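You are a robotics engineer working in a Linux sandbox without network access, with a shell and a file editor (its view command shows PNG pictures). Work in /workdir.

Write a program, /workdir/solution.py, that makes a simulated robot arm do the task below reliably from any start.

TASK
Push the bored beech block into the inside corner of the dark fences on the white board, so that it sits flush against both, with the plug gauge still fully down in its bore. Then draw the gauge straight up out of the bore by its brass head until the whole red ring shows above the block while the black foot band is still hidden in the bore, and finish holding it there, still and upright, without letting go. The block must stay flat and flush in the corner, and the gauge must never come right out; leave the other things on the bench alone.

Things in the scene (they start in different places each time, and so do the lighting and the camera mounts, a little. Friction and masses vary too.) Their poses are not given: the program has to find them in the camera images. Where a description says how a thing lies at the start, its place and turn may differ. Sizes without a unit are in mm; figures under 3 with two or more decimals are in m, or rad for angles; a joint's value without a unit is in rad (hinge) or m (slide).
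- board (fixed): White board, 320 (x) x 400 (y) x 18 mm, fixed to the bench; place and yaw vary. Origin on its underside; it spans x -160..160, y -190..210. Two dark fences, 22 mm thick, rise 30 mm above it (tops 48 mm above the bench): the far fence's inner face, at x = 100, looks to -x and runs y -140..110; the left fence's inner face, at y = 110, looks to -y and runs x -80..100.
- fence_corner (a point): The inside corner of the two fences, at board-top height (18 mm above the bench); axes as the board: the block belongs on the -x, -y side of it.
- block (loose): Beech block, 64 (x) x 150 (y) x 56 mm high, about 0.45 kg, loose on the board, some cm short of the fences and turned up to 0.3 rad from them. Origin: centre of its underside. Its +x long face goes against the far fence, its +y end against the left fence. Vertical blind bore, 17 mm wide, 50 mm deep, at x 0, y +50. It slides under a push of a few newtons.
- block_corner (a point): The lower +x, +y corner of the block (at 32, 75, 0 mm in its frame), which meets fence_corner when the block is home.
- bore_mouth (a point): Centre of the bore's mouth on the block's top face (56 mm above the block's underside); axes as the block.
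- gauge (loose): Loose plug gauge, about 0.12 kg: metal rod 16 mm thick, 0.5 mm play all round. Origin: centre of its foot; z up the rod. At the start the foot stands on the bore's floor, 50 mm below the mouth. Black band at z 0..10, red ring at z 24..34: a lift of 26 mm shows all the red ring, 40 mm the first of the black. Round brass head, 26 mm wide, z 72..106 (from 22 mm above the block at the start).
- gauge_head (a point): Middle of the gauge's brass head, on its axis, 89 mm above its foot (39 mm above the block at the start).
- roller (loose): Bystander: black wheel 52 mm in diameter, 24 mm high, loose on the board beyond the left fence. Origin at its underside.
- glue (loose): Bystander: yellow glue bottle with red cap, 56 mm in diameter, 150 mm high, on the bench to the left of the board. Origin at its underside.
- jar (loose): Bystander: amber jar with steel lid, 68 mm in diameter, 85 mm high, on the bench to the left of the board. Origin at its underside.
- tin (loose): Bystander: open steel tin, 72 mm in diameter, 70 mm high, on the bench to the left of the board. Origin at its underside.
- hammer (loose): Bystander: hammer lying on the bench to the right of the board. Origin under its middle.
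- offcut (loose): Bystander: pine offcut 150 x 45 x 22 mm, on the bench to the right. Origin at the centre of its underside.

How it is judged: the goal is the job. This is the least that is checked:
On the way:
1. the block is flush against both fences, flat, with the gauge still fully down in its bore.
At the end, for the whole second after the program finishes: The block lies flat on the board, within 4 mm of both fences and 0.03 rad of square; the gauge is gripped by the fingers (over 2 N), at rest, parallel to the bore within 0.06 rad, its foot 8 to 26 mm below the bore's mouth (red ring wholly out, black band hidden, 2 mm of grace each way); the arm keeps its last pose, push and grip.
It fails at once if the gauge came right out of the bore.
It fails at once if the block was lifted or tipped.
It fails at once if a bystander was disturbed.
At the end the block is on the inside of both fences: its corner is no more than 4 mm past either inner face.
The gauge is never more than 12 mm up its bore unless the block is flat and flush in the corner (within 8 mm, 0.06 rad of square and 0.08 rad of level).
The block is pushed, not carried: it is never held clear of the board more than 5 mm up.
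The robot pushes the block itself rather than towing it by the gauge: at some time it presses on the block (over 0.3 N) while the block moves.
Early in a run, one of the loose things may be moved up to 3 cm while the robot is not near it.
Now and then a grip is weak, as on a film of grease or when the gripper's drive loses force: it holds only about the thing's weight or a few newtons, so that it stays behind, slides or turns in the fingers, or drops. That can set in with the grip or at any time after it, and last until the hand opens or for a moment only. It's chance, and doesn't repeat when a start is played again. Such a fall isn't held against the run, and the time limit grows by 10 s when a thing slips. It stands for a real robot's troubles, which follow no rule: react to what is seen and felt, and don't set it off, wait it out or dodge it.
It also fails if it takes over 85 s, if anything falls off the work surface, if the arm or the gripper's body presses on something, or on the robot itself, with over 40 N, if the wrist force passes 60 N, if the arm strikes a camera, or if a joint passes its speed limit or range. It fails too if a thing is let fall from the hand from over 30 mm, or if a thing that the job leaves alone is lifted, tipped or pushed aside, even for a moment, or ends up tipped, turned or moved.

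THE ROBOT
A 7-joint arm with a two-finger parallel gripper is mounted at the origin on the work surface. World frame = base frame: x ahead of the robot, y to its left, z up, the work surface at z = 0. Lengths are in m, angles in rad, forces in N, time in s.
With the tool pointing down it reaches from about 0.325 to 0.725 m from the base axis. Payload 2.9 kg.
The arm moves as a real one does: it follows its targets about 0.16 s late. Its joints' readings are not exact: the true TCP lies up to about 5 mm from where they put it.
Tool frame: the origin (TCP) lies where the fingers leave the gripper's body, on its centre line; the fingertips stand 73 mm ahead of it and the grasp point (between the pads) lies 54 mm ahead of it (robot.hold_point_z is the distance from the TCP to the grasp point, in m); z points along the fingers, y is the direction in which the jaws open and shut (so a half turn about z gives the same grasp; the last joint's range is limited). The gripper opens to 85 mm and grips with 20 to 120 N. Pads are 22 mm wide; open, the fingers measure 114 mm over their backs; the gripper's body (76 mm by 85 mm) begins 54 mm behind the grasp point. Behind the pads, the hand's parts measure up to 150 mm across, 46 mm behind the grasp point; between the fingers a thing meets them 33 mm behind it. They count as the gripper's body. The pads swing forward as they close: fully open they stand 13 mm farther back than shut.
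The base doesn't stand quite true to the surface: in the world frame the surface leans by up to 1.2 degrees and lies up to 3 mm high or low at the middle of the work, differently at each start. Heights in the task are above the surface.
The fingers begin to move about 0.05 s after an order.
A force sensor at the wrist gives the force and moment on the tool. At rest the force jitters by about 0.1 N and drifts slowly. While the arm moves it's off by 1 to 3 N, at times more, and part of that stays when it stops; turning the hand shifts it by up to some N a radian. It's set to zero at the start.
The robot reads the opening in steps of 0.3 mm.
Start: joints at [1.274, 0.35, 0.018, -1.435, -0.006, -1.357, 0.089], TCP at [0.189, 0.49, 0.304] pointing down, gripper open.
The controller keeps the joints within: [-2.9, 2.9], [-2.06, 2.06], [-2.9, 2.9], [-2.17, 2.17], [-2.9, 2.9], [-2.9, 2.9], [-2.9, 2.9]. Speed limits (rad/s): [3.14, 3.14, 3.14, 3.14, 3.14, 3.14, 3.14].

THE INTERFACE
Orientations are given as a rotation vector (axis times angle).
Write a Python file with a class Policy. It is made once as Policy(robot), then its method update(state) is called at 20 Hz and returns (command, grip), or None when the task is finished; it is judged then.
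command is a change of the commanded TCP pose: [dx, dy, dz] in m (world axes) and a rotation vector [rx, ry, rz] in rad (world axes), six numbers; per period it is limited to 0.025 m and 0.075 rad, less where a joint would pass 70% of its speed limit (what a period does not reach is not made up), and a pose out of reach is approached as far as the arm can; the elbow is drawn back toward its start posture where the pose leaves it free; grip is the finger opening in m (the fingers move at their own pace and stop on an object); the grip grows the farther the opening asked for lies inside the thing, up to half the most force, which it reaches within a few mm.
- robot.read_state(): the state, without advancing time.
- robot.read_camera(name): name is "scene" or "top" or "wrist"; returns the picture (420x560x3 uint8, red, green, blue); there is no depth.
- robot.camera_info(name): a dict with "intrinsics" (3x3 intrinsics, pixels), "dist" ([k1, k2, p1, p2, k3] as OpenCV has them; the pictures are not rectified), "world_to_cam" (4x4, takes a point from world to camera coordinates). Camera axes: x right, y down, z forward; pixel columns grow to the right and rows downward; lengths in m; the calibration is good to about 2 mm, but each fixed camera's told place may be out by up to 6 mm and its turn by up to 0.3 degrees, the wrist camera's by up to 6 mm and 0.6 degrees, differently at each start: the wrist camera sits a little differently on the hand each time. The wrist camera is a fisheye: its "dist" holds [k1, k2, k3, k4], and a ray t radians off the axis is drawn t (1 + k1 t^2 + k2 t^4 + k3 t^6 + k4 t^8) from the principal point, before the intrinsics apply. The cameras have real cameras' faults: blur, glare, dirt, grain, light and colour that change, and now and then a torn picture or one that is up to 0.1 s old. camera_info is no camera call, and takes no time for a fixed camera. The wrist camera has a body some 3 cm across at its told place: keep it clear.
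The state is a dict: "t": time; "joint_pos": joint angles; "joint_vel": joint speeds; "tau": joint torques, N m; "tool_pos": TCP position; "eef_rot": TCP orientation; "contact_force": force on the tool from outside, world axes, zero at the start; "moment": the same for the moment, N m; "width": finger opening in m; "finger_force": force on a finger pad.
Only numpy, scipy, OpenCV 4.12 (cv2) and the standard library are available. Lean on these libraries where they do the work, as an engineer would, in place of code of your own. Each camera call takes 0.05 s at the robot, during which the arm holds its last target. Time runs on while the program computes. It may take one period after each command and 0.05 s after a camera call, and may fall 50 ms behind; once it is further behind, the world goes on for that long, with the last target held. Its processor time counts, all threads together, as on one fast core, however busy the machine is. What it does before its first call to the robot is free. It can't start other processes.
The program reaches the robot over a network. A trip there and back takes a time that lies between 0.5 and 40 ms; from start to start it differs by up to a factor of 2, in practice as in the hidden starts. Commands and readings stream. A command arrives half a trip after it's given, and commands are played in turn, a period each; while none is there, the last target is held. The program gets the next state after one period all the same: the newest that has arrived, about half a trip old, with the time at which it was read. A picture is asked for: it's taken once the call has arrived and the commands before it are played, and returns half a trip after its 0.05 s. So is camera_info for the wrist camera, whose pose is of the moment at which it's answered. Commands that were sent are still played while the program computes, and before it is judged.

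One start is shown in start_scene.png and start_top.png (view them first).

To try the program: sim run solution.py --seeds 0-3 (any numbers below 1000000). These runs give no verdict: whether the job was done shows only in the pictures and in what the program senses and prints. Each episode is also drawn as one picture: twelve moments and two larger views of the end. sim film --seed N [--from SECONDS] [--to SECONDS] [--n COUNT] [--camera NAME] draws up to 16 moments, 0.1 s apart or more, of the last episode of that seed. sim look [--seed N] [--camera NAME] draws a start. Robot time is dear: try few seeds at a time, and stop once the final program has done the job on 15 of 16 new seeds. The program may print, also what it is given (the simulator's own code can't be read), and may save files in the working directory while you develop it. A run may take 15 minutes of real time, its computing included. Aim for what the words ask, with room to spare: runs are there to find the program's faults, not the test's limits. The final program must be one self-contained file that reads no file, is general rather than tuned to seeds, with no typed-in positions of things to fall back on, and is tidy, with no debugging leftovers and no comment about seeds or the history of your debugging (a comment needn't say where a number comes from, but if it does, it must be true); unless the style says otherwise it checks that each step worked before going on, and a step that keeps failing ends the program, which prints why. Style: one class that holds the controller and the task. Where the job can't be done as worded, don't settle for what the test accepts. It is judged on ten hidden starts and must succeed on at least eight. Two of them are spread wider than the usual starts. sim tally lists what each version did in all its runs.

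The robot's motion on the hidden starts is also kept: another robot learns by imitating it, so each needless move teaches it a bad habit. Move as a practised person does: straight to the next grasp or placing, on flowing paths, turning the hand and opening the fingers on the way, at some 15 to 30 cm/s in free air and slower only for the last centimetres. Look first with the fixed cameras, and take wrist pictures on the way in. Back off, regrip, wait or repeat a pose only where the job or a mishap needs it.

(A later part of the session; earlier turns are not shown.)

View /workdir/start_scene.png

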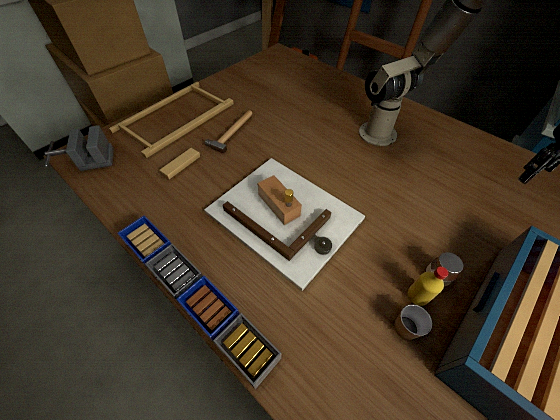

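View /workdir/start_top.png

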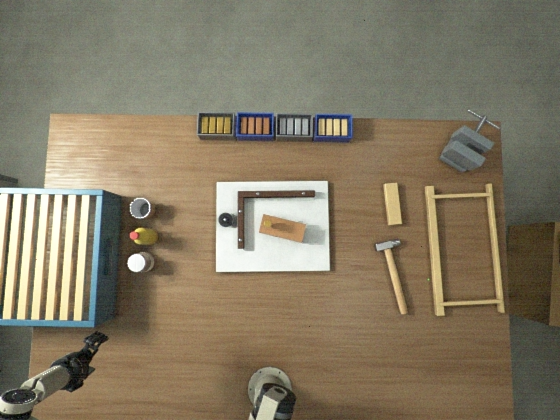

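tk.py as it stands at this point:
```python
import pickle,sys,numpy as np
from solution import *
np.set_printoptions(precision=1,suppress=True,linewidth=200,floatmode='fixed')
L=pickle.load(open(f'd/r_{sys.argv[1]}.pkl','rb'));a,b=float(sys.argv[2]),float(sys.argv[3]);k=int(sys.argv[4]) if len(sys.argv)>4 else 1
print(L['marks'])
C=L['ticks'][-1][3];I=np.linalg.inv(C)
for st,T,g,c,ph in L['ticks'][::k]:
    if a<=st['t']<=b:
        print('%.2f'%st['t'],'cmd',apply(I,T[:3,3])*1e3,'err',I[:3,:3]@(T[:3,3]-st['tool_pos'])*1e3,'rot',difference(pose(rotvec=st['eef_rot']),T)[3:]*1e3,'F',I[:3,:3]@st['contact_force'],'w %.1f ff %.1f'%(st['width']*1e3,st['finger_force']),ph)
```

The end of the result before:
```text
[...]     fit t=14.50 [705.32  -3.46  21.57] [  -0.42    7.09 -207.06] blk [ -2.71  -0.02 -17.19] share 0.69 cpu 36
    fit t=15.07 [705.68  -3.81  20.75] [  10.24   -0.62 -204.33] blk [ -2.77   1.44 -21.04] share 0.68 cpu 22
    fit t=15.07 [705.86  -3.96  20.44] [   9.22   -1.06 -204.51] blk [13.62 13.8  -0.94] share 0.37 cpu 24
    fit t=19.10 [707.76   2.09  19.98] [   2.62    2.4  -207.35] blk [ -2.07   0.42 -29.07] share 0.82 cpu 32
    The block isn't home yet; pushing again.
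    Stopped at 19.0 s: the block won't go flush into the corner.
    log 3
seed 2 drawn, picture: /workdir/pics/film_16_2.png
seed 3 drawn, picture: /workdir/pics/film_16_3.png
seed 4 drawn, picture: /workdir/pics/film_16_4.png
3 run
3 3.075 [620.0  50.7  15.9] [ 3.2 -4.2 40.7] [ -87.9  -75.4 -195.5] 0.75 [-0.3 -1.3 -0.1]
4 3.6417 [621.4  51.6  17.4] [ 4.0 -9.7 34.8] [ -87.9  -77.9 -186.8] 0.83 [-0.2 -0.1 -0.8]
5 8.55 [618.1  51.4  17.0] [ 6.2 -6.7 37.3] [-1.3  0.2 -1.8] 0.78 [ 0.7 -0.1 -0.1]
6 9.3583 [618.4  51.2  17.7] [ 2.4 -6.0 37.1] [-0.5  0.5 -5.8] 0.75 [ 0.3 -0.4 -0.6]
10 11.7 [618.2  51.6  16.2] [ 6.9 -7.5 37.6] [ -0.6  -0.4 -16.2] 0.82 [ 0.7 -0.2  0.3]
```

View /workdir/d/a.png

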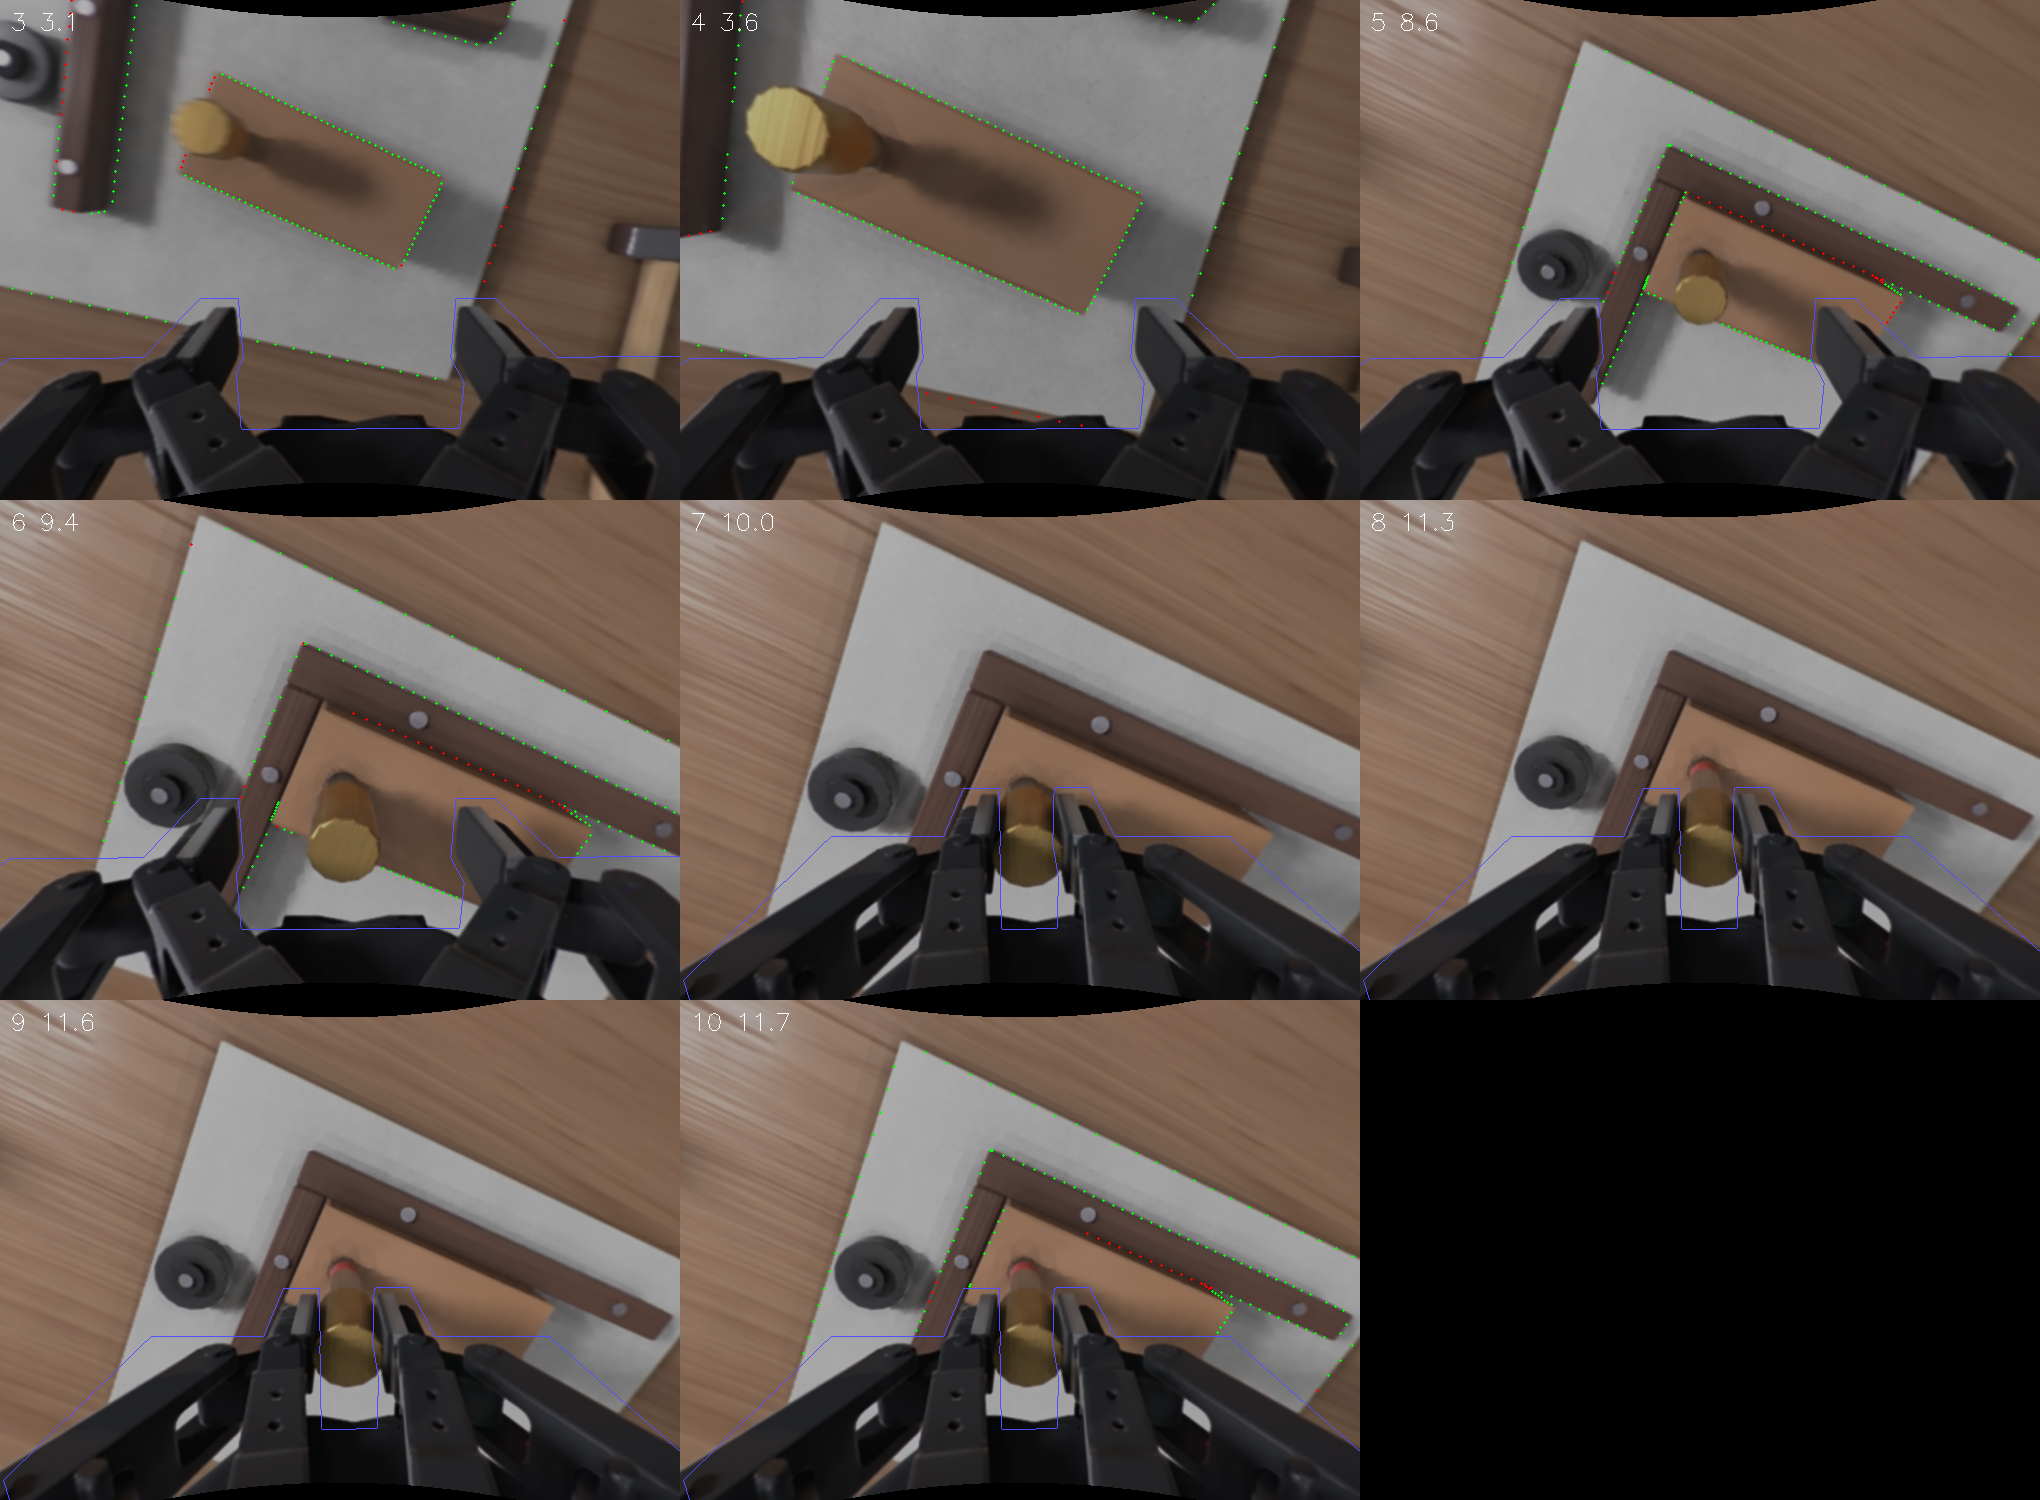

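```bash
cd /workdir; python3 tk.py 3 3.7 8.2 1; python3 sh.py 3
```

View /workdir/d/a.png

```text
[]
3.77 cmd [-149.1 -198.6  129.9] err [ -1.8  -1.9 -12.2] rot [-0.6 -2.0  2.5] F [ 0.1  0.6 -0.1] w 85.0 ff 0.0 bring_block_home/reach_block/move
3.83 cmd [-149.1 -198.7  124.9] err [ -1.8  -2.0 -14.2] rot [-0.5 -1.9  2.9] F [0.5 0.3 0.5] w 85.0 ff 0.0 bring_block_home/reach_block/move
3.88 cmd [-149.0 -198.7  119.9] err [ -1.8  -1.8 -15.9] rot [ 0.1 -1.9  2.9] F [ 0.1  0.7 -0.2] w 85.0 ff 0.0 bring_block_home/reach_block/move
3.92 cmd [-148.8 -198.7  114.9] err [ -1.5  -1.6 -17.0] rot [ 0.4 -2.4  3.1] F [0.2 0.4 0.0] w 85.0 ff 0.0 bring_block_home/reach_block/move
3.98 cmd [-148.6 -198.8  109.9] err [ -1.0  -1.3 -17.8] rot [ 0.5 -2.8  3.4] F [ 0.2 -0.3  0.3] w 85.0 ff 0.0 bring_block_home/reach_block/move
4.03 cmd [-148.3 -198.8  104.9] err [ -0.5  -1.1 -18.2] rot [ 0.6 -3.1  3.8] F [ 0.2  0.2 -0.3] w 85.0 ff 0.0 bring_block_home/reach_block/move
4.08 cmd [-147.9 -198.8   99.9] err [  0.0  -0.9 -18.5] rot [ 0.7 -3.3  4.1] F [-0.0  0.5 -0.5] w 85.0 ff 0.0 bring_block_home/reach_block/move
4.12 cmd [-147.2 -198.9   94.9] err [  0.7  -0.7 -18.6] rot [ 0.9 -3.2  3.5] F [ 0.7  0.3 -0.5] w 85.0 ff 0.0 bring_block_home/reach_block/move
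4.17 cmd [-146.2 -198.9   90.4] err [  1.6  -0.6 -18.3] rot [ 1.1 -3.0  2.9] F [ 0.4 -0.8  0.2] w 85.0 ff 0.0 bring_block_home/reach_block/move
4.22 cmd [-144.6 -198.8   86.5] err [  3.0  -0.3 -17.2] rot [ 1.3 -2.7  2.2] F [0.8 0.4 0.0] w 85.0 ff 0.0 bring_block_home/reach_block/move
4.28 cmd [-141.8 -198.4   84.4] err [  5.4   0.2 -14.5] rot [ 1.4 -2.4  1.6] F [ 0.4  0.5 -0.8] w 85.0 ff 0.0 bring_block_home/reach_block/move
4.33 cmd [-138.5 -197.7   84.4] err [  8.0   0.9 -10.0] rot [ 1.4 -2.3  1.1] F [ 0.3  0.1 -0.6] w 85.0 ff 0.0 bring_block_home/reach_block/move
4.38 cmd [-135.8 -196.6   84.6] err [ 9.6  2.1 -5.7] rot [ 1.5 -2.5  0.5] F [ 0.3  0.4 -0.1] w 85.0 ff 0.0 bring_block_home/push_block/move
4.42 cmd [-132.8 -194.7   84.7] err [11.8  3.8 -1.8] rot [ 1.0 -4.6  2.7] F [0.8 0.2 0.1] w 85.0 ff 0.0 bring_block_home/push_block/move
4.47 cmd [-129.7 -192.2   84.8] err [14.5  5.9  1.3] rot [-0.3 -8.7  7.5] F [-0.9  0.3 -1.1] w 85.0 ff 0.0 bring_block_home/push_block/move
4.53 cmd [-126.6 -189.6   84.8] err [14.8  7.8  2.4] rot [ 0.1 -8.0 13.0] F [-0.0  0.4 -0.5] w 85.0 ff 0.0 bring_block_home/push_block/move
4.58 cmd [-123.7 -186.9   84.8] err [13.8  9.3  2.2] rot [ 1.3 -4.3 18.8] F [ 0.1  0.9 -0.3] w 85.0 ff 0.0 bring_block_home/push_block/move
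4.62 cmd [-120.8 -184.1   84.8] err [13.0 10.7  2.1] rot [ 1.7 -2.2 32.5] F [ 0.1 -0.5 -0.9] w 85.0 ff 0.4 bring_block_home/push_block/move
4.67 cmd [-118.0 -181.3   84.8] err [12.7 11.5  1.9] rot [ 2.4 -2.1 31.4] F [-0.3 -0.4 -1.0] w 85.0 ff 0.5 bring_block_home/push_block/move
4.72 cmd [-115.2 -178.5   84.8] err [12.3 11.6  1.8] rot [ 2.5 -1.7 30.1] F [ 0.1 -0.5 -1.3] w 85.0 ff 0.5 bring_block_home/push_block/move
4.78 cmd [-112.4 -175.6   84.8] err [11.9 11.6  1.6] rot [ 2.1 -1.2 36.4] F [ 0.2 -0.6 -0.8] w 85.0 ff 0.6 bring_block_home/push_block/move
4.83 cmd [-109.7 -172.7   84.7] err [11.5 11.8  1.4] rot [ 1.6 -1.0 45.2] F [ 0.1 -0.4 -0.3] w 85.0 ff 0.6 bring_block_home/push_block/move
4.88 cmd [-107.0 -169.7   84.7] err [11.3 11.9  1.2] rot [ 1.3 -0.9 52.0] F [ 0.1  0.3 -0.5] w 85.0 ff 0.6 bring_block_home/push_block/move
4.92 cmd [-104.3 -166.8   84.6] err [11.0 12.1  1.1] rot [ 1.2 -0.6 54.5] F [-0.2 -0.3 -0.6] w 85.0 ff 0.5 bring_block_home/push_block/move
4.97 cmd [-101.6 -163.8   84.6] err [10.8 12.1  0.9] rot [ 1.4 -0.4 54.3] F [-0.4 -0.6 -1.2] w 85.0 ff 0.5 bring_block_home/push_block/move
5.03 cmd [ -98.9 -160.8   84.5] err [10.7 12.2  0.9] rot [ 1.4 -0.5 53.7] F [-0.4 -0.2 -1.1] w 85.0 ff 0.5 bring_block_home/push_block/move
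5.08 cmd [ -96.3 -157.8   84.4] err [10.6 12.3  0.8] rot [ 1.4 -0.4 52.4] F [-0.6  0.3 -1.2] w 85.0 ff 0.5 bring_block_home/push_block/move
5.12 cmd [ -93.7 -154.8   84.4] err [10.5 12.3  0.8] rot [ 1.5 -0.4 50.5] F [-0.1 -0.2 -1.6] w 85.0 ff 0.5 bring_block_home/push_block/move
5.17 cmd [ -91.1 -151.7   84.3] err [10.5 12.4  0.8] rot [ 1.5 -0.3 47.9] F [-0.2 -0.3 -0.9] w 85.0 ff 0.5 bring_block_home/push_block/move
5.22 cmd [ -88.5 -148.7   84.2] err [10.4 12.5  0.7] rot [ 1.5 -0.3 44.6] F [ 0.3 -0.5 -1.6] w 85.0 ff 0.5 bring_block_home/push_block/move
5.28 cmd [ -85.9 -145.6   84.2] err [10.3 12.5  0.7] rot [ 1.5 -0.2 40.5] F [-0.2 -0.6 -0.8] w 85.0 ff 0.6 bring_block_home/push_block/move
5.33 cmd [ -83.3 -142.6   84.1] err [10.3 12.6  0.7] rot [ 1.4 -0.1 35.7] F [-0.4 -0.6 -0.8] w 85.0 ff 0.6 bring_block_home/push_block/move
5.38 cmd [ -80.7 -139.5   84.0] err [10.2 12.7  0.6] rot [ 1.3 -0.1 30.2] F [-1.1 -0.2 -0.5] w 85.0 ff 0.6 bring_block_home/push_block/move
5.42 cmd [ -78.2 -136.4   83.9] err [10.1 13.1  0.6] rot [ 1.2 -0.0 24.3] F [-0.7 -0.6 -0.9] w 85.0 ff 0.6 bring_block_home/push_block/move
5.47 cmd [ -75.7 -133.4   83.8] err [10.0 13.7  0.6] rot [ 1.3  0.0 17.7] F [-0.1 -0.8 -1.1] w 85.0 ff 0.6 bring_block_home/push_block/move
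5.53 cmd [ -73.5 -130.7   83.8] err [ 9.6 14.0  0.5] rot [ 1.6  0.0 12.2] F [-0.5 -0.9 -1.1] w 85.0 ff 0.7 bring_block_home/push_block/move
5.58 cmd [ -71.6 -128.4   83.7] err [ 9.0 13.6  0.5] rot [1.7 0.1 8.7] F [-0.0 -0.7 -0.3] w 85.0 ff 0.7 bring_block_home/push_block/move
5.62 cmd [ -69.9 -126.3   83.6] err [ 8.1 12.5  0.5] rot [1.5 0.3 6.0] F [-0.2 -0.7 -0.2] w 85.0 ff 0.7 bring_block_home/push_block/move
5.67 cmd [ -68.5 -124.6   83.6] err [ 7.1 11.0  0.5] rot [1.4 0.5 4.0] F [ 0.1 -0.9  0.6] w 85.0 ff 0.6 bring_block_home/push_block/move
5.72 cmd [ -67.4 -123.3   83.6] err [6.0 9.4 0.5] rot [1.2 0.6 2.5] F [ 0.1 -0.8  0.8] w 85.0 ff 0.6 bring_block_home/push_block/move
5.78 cmd [ -66.9 -122.7   83.5] err [4.6 7.3 0.5] rot [1.2 0.6 1.5] F [-0.4 -1.0  0.9] w 85.0 ff 0.7 bring_block_home/push_block/move
5.83 cmd [ -66.7 -122.0   83.5] err [3.1 5.7 0.6] rot [1.2 0.6 0.9] F [-0.2 -1.0  0.8] w 85.0 ff 0.7 bring_block_home/push_block
5.88 cmd [ -66.5 -121.4   83.5] err [2.0 4.4 0.6] rot [1.2 0.7 0.4] F [-0.2 -0.9  0.6] w 85.0 ff 0.7 bring_block_home/push_block
5.92 cmd [ -66.3 -120.8   83.5] err [1.2 3.6 0.6] rot [1.3 0.7 0.1] F [-0.3 -1.1  0.7] w 85.0 ff 0.7 bring_block_home/push_block
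5.97 cmd [ -66.1 -120.5   83.5] err [1.0 3.4 0.7] rot [ 2.2 -0.5  0.4] F [-1.6 -2.4  1.7] w 85.0 ff 1.5 bring_block_home/push_block
6.03 cmd [ -65.9 -120.2   83.5] err [0.9 3.6 0.7] rot [ 3.0 -1.2  0.8] F [-2.0 -2.9  1.9] w 85.0 ff 1.8 bring_block_home/push_block
6.08 cmd [ -65.4 -120.1   83.5] err [1.0 3.6 0.7] rot [ 6.1 -1.7 -0.9] F [-1.4 -3.2  0.7] w 85.0 ff 2.0 bring_block_home/push_block
6.12 cmd [ -64.9 -120.1   83.5] err [1.1 3.5 0.7] rot [ 8.1 -2.0 -1.9] F [-1.2 -4.2  0.2] w 85.0 ff 2.7 bring_block_home/push_block
6.17 cmd [ -64.4 -119.9   83.5] err [1.5 3.6 0.7] rot [ 8.1 -2.2 -0.9] F [-2.0 -3.4  0.3] w 85.0 ff 2.4 bring_block_home/push_block
6.22 cmd [ -63.9 -119.8   83.5] err [1.8 3.6 0.7] rot [ 7.9 -2.2  0.5] F [-1.6 -3.6  0.4] w 85.0 ff 2.5 bring_block_home/push_block
6.28 cmd [ -63.4 -119.8   83.5] err [1.8 3.6 0.7] rot [ 8.0 -2.0  1.5] F [-1.6 -4.0 -0.4] w 85.0 ff 2.4 bring_block_home/push_block
6.33 cmd [ -63.0 -120.0   83.5] err [1.9 3.3 0.7] rot [ 7.9 -2.5  2.2] F [-3.0 -4.9  0.5] w 85.0 ff 3.0 bring_block_home/push_block
6.38 cmd [ -62.7 -120.2   83.5] err [2.1 3.1 0.7] rot [ 7.6 -3.6  2.4] F [-4.5 -5.4  2.0] w 85.0 ff 3.2 bring_block_home/push_block
6.42 cmd [ -62.6 -120.5   83.5] err [2.1 2.8 0.7] rot [ 7.4 -4.6  2.5] F [-6.0 -5.3  2.6] w 85.0 ff 3.3 bring_block_home/push_block
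6.47 cmd [ -62.4 -120.6   83.5] err [1.9 2.5 0.8] rot [ 7.1 -5.1  2.5] F [-6.5 -5.0  3.1] w 85.0 ff 3.6 bring_block_home/push_block
6.53 cmd [ -62.9 -121.1   83.6] err [1.3 2.0 0.9] rot [ 6.8 -5.4  2.4] F [-6.3 -4.6  3.5] w 85.0 ff 3.9 bring_block_home/reach_gauge/move
6.58 cmd [ -63.8 -122.0   83.7] err [0.2 1.2 1.0] rot [ 6.5 -5.6  2.3] F [-6.5 -4.0  3.5] w 85.0 ff 4.1 bring_block_home/reach_gauge/move
6.62 cmd [ -65.1 -123.3   83.9] err [-1.2 -0.2  1.3] rot [ 6.2 -5.8  2.2] F [-7.0 -3.9  4.2] w 85.0 ff 4.2 bring_block_home/reach_gauge/move
6.67 cmd [ -66.8 -125.0   84.2] err [-3.0 -1.9  1.6] rot [ 5.8 -5.7  1.8] F [-7.4 -3.6  5.2] w 85.0 ff 4.3 bring_block_home/reach_gauge/move
6.72 cmd [ -69.0 -127.2   84.6] err [-5.4 -4.1  2.0] rot [ 4.9 -5.4  1.9] F [-7.0 -2.9  5.6] w 85.0 ff 4.4 bring_block_home/reach_gauge/move
6.78 cmd [ -71.7 -129.8   85.0] err [-8.1 -6.7  2.5] rot [ 2.7 -4.8  3.2] F [-6.2 -2.4  5.5] w 85.0 ff 4.4 bring_block_home/reach_gauge/move
6.83 cmd [ -75.2 -133.3   85.6] err [-11.6  -9.9   3.6] rot [ 1.8 -3.5  0.9] F [-1.3 -2.0  4.0] w 85.0 ff 2.2 bring_block_home/reach_gauge/move
6.88 cmd [ -75.6 -133.7   91.0] err [-11.5 -10.3   9.4] rot [ 2.5 -0.5 -3.5] F [ 0.9 -2.8  3.3] w 85.0 ff 2.2 bring_block_home/reach_gauge/move
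6.92 cmd [ -76.0 -134.0   97.7] err [-10.4 -10.3  16.0] rot [-0.7  4.3 -5.3] F [ 3.1 -0.9  1.2] w 85.0 ff 0.4 bring_block_home/reach_gauge/move
6.97 cmd [ -76.5 -134.3  105.8] err [-6.7 -9.6 23.8] rot [-5.9  1.1 -4.9] F [ 2.1 -0.3 -0.5] w 85.0 ff 0.0 bring_block_home/reach_gauge/move
7.03 cmd [ -76.9 -134.3  115.3] err [-4.9 -7.6 30.7] rot [-6.7  4.3 -4.0] F [ 0.5  1.1 -1.0] w 85.0 ff 0.0 bring_block_home/reach_gauge/move
7.08 cmd [ -77.1 -133.9  126.2] err [-3.6 -5.3 36.3] rot [-7.8  9.5 -2.3] F [-0.2 -0.4 -0.7] w 85.0 ff 0.0 bring_block_home/reach_gauge/move
7.12 cmd [ -77.1 -133.0  137.1] err [-2.0 -2.9 40.4] rot [-8.1 14.2 -2.0] F [ 1.3 -0.3 -1.0] w 85.0 ff 0.0 bring_block_home/reach_gauge/move
7.17 cmd [ -76.8 -131.4  148.0] err [ 1.0  0.0 44.0] rot [-8.8 15.0 -2.2] F [-0.7 -0.2 -0.7] w 85.0 ff 0.0 bring_block_home/reach_gauge/move
7.22 cmd [ -76.1 -129.1  158.7] err [ 3.0  3.2 46.0] rot [-9.3 17.6 -1.3] F [-0.4 -0.4 -1.0] w 85.0 ff 0.0 bring_block_home/reach_gauge/move
7.28 cmd [ -75.1 -125.9  169.2] err [ 4.2  6.6 46.2] rot [-9.4 21.7 -0.5] F [0.2 0.2 0.2] w 85.0 ff 0.0 bring_block_home/reach_gauge/move
7.33 cmd [ -73.5 -121.7  179.3] err [ 5.5 10.6 45.4] rot [-9.8 25.3  0.6] F [1.2 0.7 0.5] w 85.0 ff 0.0 bring_block_home/reach_gauge/move
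7.38 cmd [ -71.3 -116.4  188.6] err [ 7.1 15.3 44.0] rot [-9.6 27.5  1.8] F [-0.2 -1.0 -0.6] w 85.0 ff 0.0 bring_block_home/reach_gauge/move
7.42 cmd [ -68.5 -109.7  196.9] err [ 9.0 20.2 41.6] rot [-9.5 28.7  2.6] F [0.2 0.3 0.0] w 85.0 ff 0.0 bring_block_home/reach_gauge/move
7.47 cmd [ -65.1 -101.9  203.8] err [11.1 25.0 38.0] rot [-9.5 28.9  2.8] F [-0.2  0.4  0.8] w 85.0 ff 0.0 bring_block_home/reach_gauge/move
7.53 cmd [-61.1 -93.0 208.9] err [13.2 29.7 33.2] rot [-9.1 28.2  2.8] F [ 0.5 -0.4  0.6] w 85.0 ff 0.0 bring_block_home/reach_gauge/move
7.58 cmd [-56.7 -83.5 212.1] err [15.3 34.0 26.8] rot [-8.7 27.0  2.8] F [-0.2 -0.3  0.0] w 85.0 ff 0.0 bring_block_home/reach_gauge/move
7.62 cmd [-52.1 -73.6 213.4] err [17.1 37.5 17.4] rot [-7.5 28.0  2.7] F [-0.3  0.3  1.1] w 85.0 ff 0.0 bring_block_home/reach_gauge/move
7.67 cmd [-47.5 -63.7 212.8] err [17.8 39.9  7.9] rot [-5.8 28.5  2.5] F [0.9 0.8 2.0] w 85.0 ff 0.0 bring_block_home/reach_gauge/move
7.72 cmd [-43.0 -54.2 210.6] err [18.5 40.9 -0.0] rot [-4.8 24.4  2.3] F [ 0.5 -0.1  1.1] w 85.0 ff 0.0 bring_block_home/reach_gauge/move
7.78 cmd [-39.1 -46.1 207.3] err [18.3 39.7 -6.9] rot [-3.7 19.1  2.0] F [ 0.8 -0.9  1.0] w 85.0 ff 0.0 bring_block_home/reach_gauge/move
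7.83 cmd [-35.9 -39.5 203.3] err [ 17.1  36.7 -12.6] rot [-2.8 14.5  1.7] F [ 0.6 -0.2  0.6] w 85.0 ff 0.0 bring_block_home/reach_gauge/move
7.88 cmd [-33.5 -34.5 198.8] err [ 15.3  32.2 -16.9] rot [-2.2 11.0  1.3] F [1.7 0.7 0.9] w 85.0 ff 0.0 bring_block_home/reach_gauge/move
7.92 cmd [-31.9 -31.1 194.1] err [ 13.0  26.3 -19.9] rot [-1.8  8.4  0.4] F [0.5 1.4 0.2] w 85.0 ff 0.0 bring_block_home/reach_gauge/move
7.97 cmd [-31.1 -29.4 189.8] err [ 10.4  19.2 -21.3] rot [-1.6  6.7 -1.3] F [ 0.0  0.9 -0.4] w 85.0 ff 0.0 bring_block_home/reach_gauge/move
8.03 cmd [-30.9 -29.1 187.1] err [  7.6  11.2 -20.2] rot [-0.9  5.7 -4.1] F [0.3 0.6 0.9] w 85.0 ff 0.0 bring_block_home/reach_gauge/move
8.07 cmd [-31.0 -29.2 191.5] err [  5.2   3.3 -11.2] rot [-0.6  5.4 -8.1] F [ 0.3  0.5 -0.3] w 85.0 ff 0.0 bring_block_home/reach_block/move
8.18 cmd [-31.1 -29.5 197.7] err [ 2.4 -0.9  4.7] rot [ 1.8 -2.0 -5.4] F [ 0.7 -0.5 -0.7] w 85.0 ff 0.0 bring_block_home/reach_block/move
3 3.1417 [705.3  -3.4  21.6] [  -0.7   11.8 -206.5] [ -65.0  -78.1 -187.7] 0.74 [ 1.0 -1.7 -0.4]
4 3.725 [706.7  -3.0  21.9] [  -2.1    8.9 -210.2] [ -65.2  -80.4 -180.6] 1.0 [ 0.3 -0.4 -0.4]
5 8.1333 [704.8  -4.6  24.6] [   3.4    0.9 -209.6] [ -2.6   0.9 -11.3] 0.85 [-0.4 -0.3 -0.4]
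6 9.05 [705.3  -3.3  21.4] [  -0.2    6.2 -206.9] [-2.7  0.2 -6.6] 0.67 [-0.4 -0.6  0.2]
7 9.6667 [705.2  -4.0  22.6] [  -0.7    7.2 -207.9] [13.5 14.5  0.3] 0.38 [-0.6 -0.8  0.1]
8 13.5833 [704.9  -4.4  24.6] [   3.1    0.5 -209.3] [ -2.5   0.6 -21.0] 0.84 [-0.5 -0.2 -0.4]
9 14.5 [705.3  -3.5  21.6] [  -0.4    7.1 -207.1] [ -2.7  -0.0 -17.2] 0.69 [-0.5 -0.6  0.2]
10 15.075 [705.9  -4.0  20.4] [   9.2   -1.1 -204.5] [13.6 13.8 -0.9] 0.37 [-0.4 -0.9  0.2]
11 19.1 [707.8   2.1  20.0] [   2.6    2.4 -207.4] [ -2.1   0.4 -29.1] 0.82 [-0.8 -0.3 -0.4]
```

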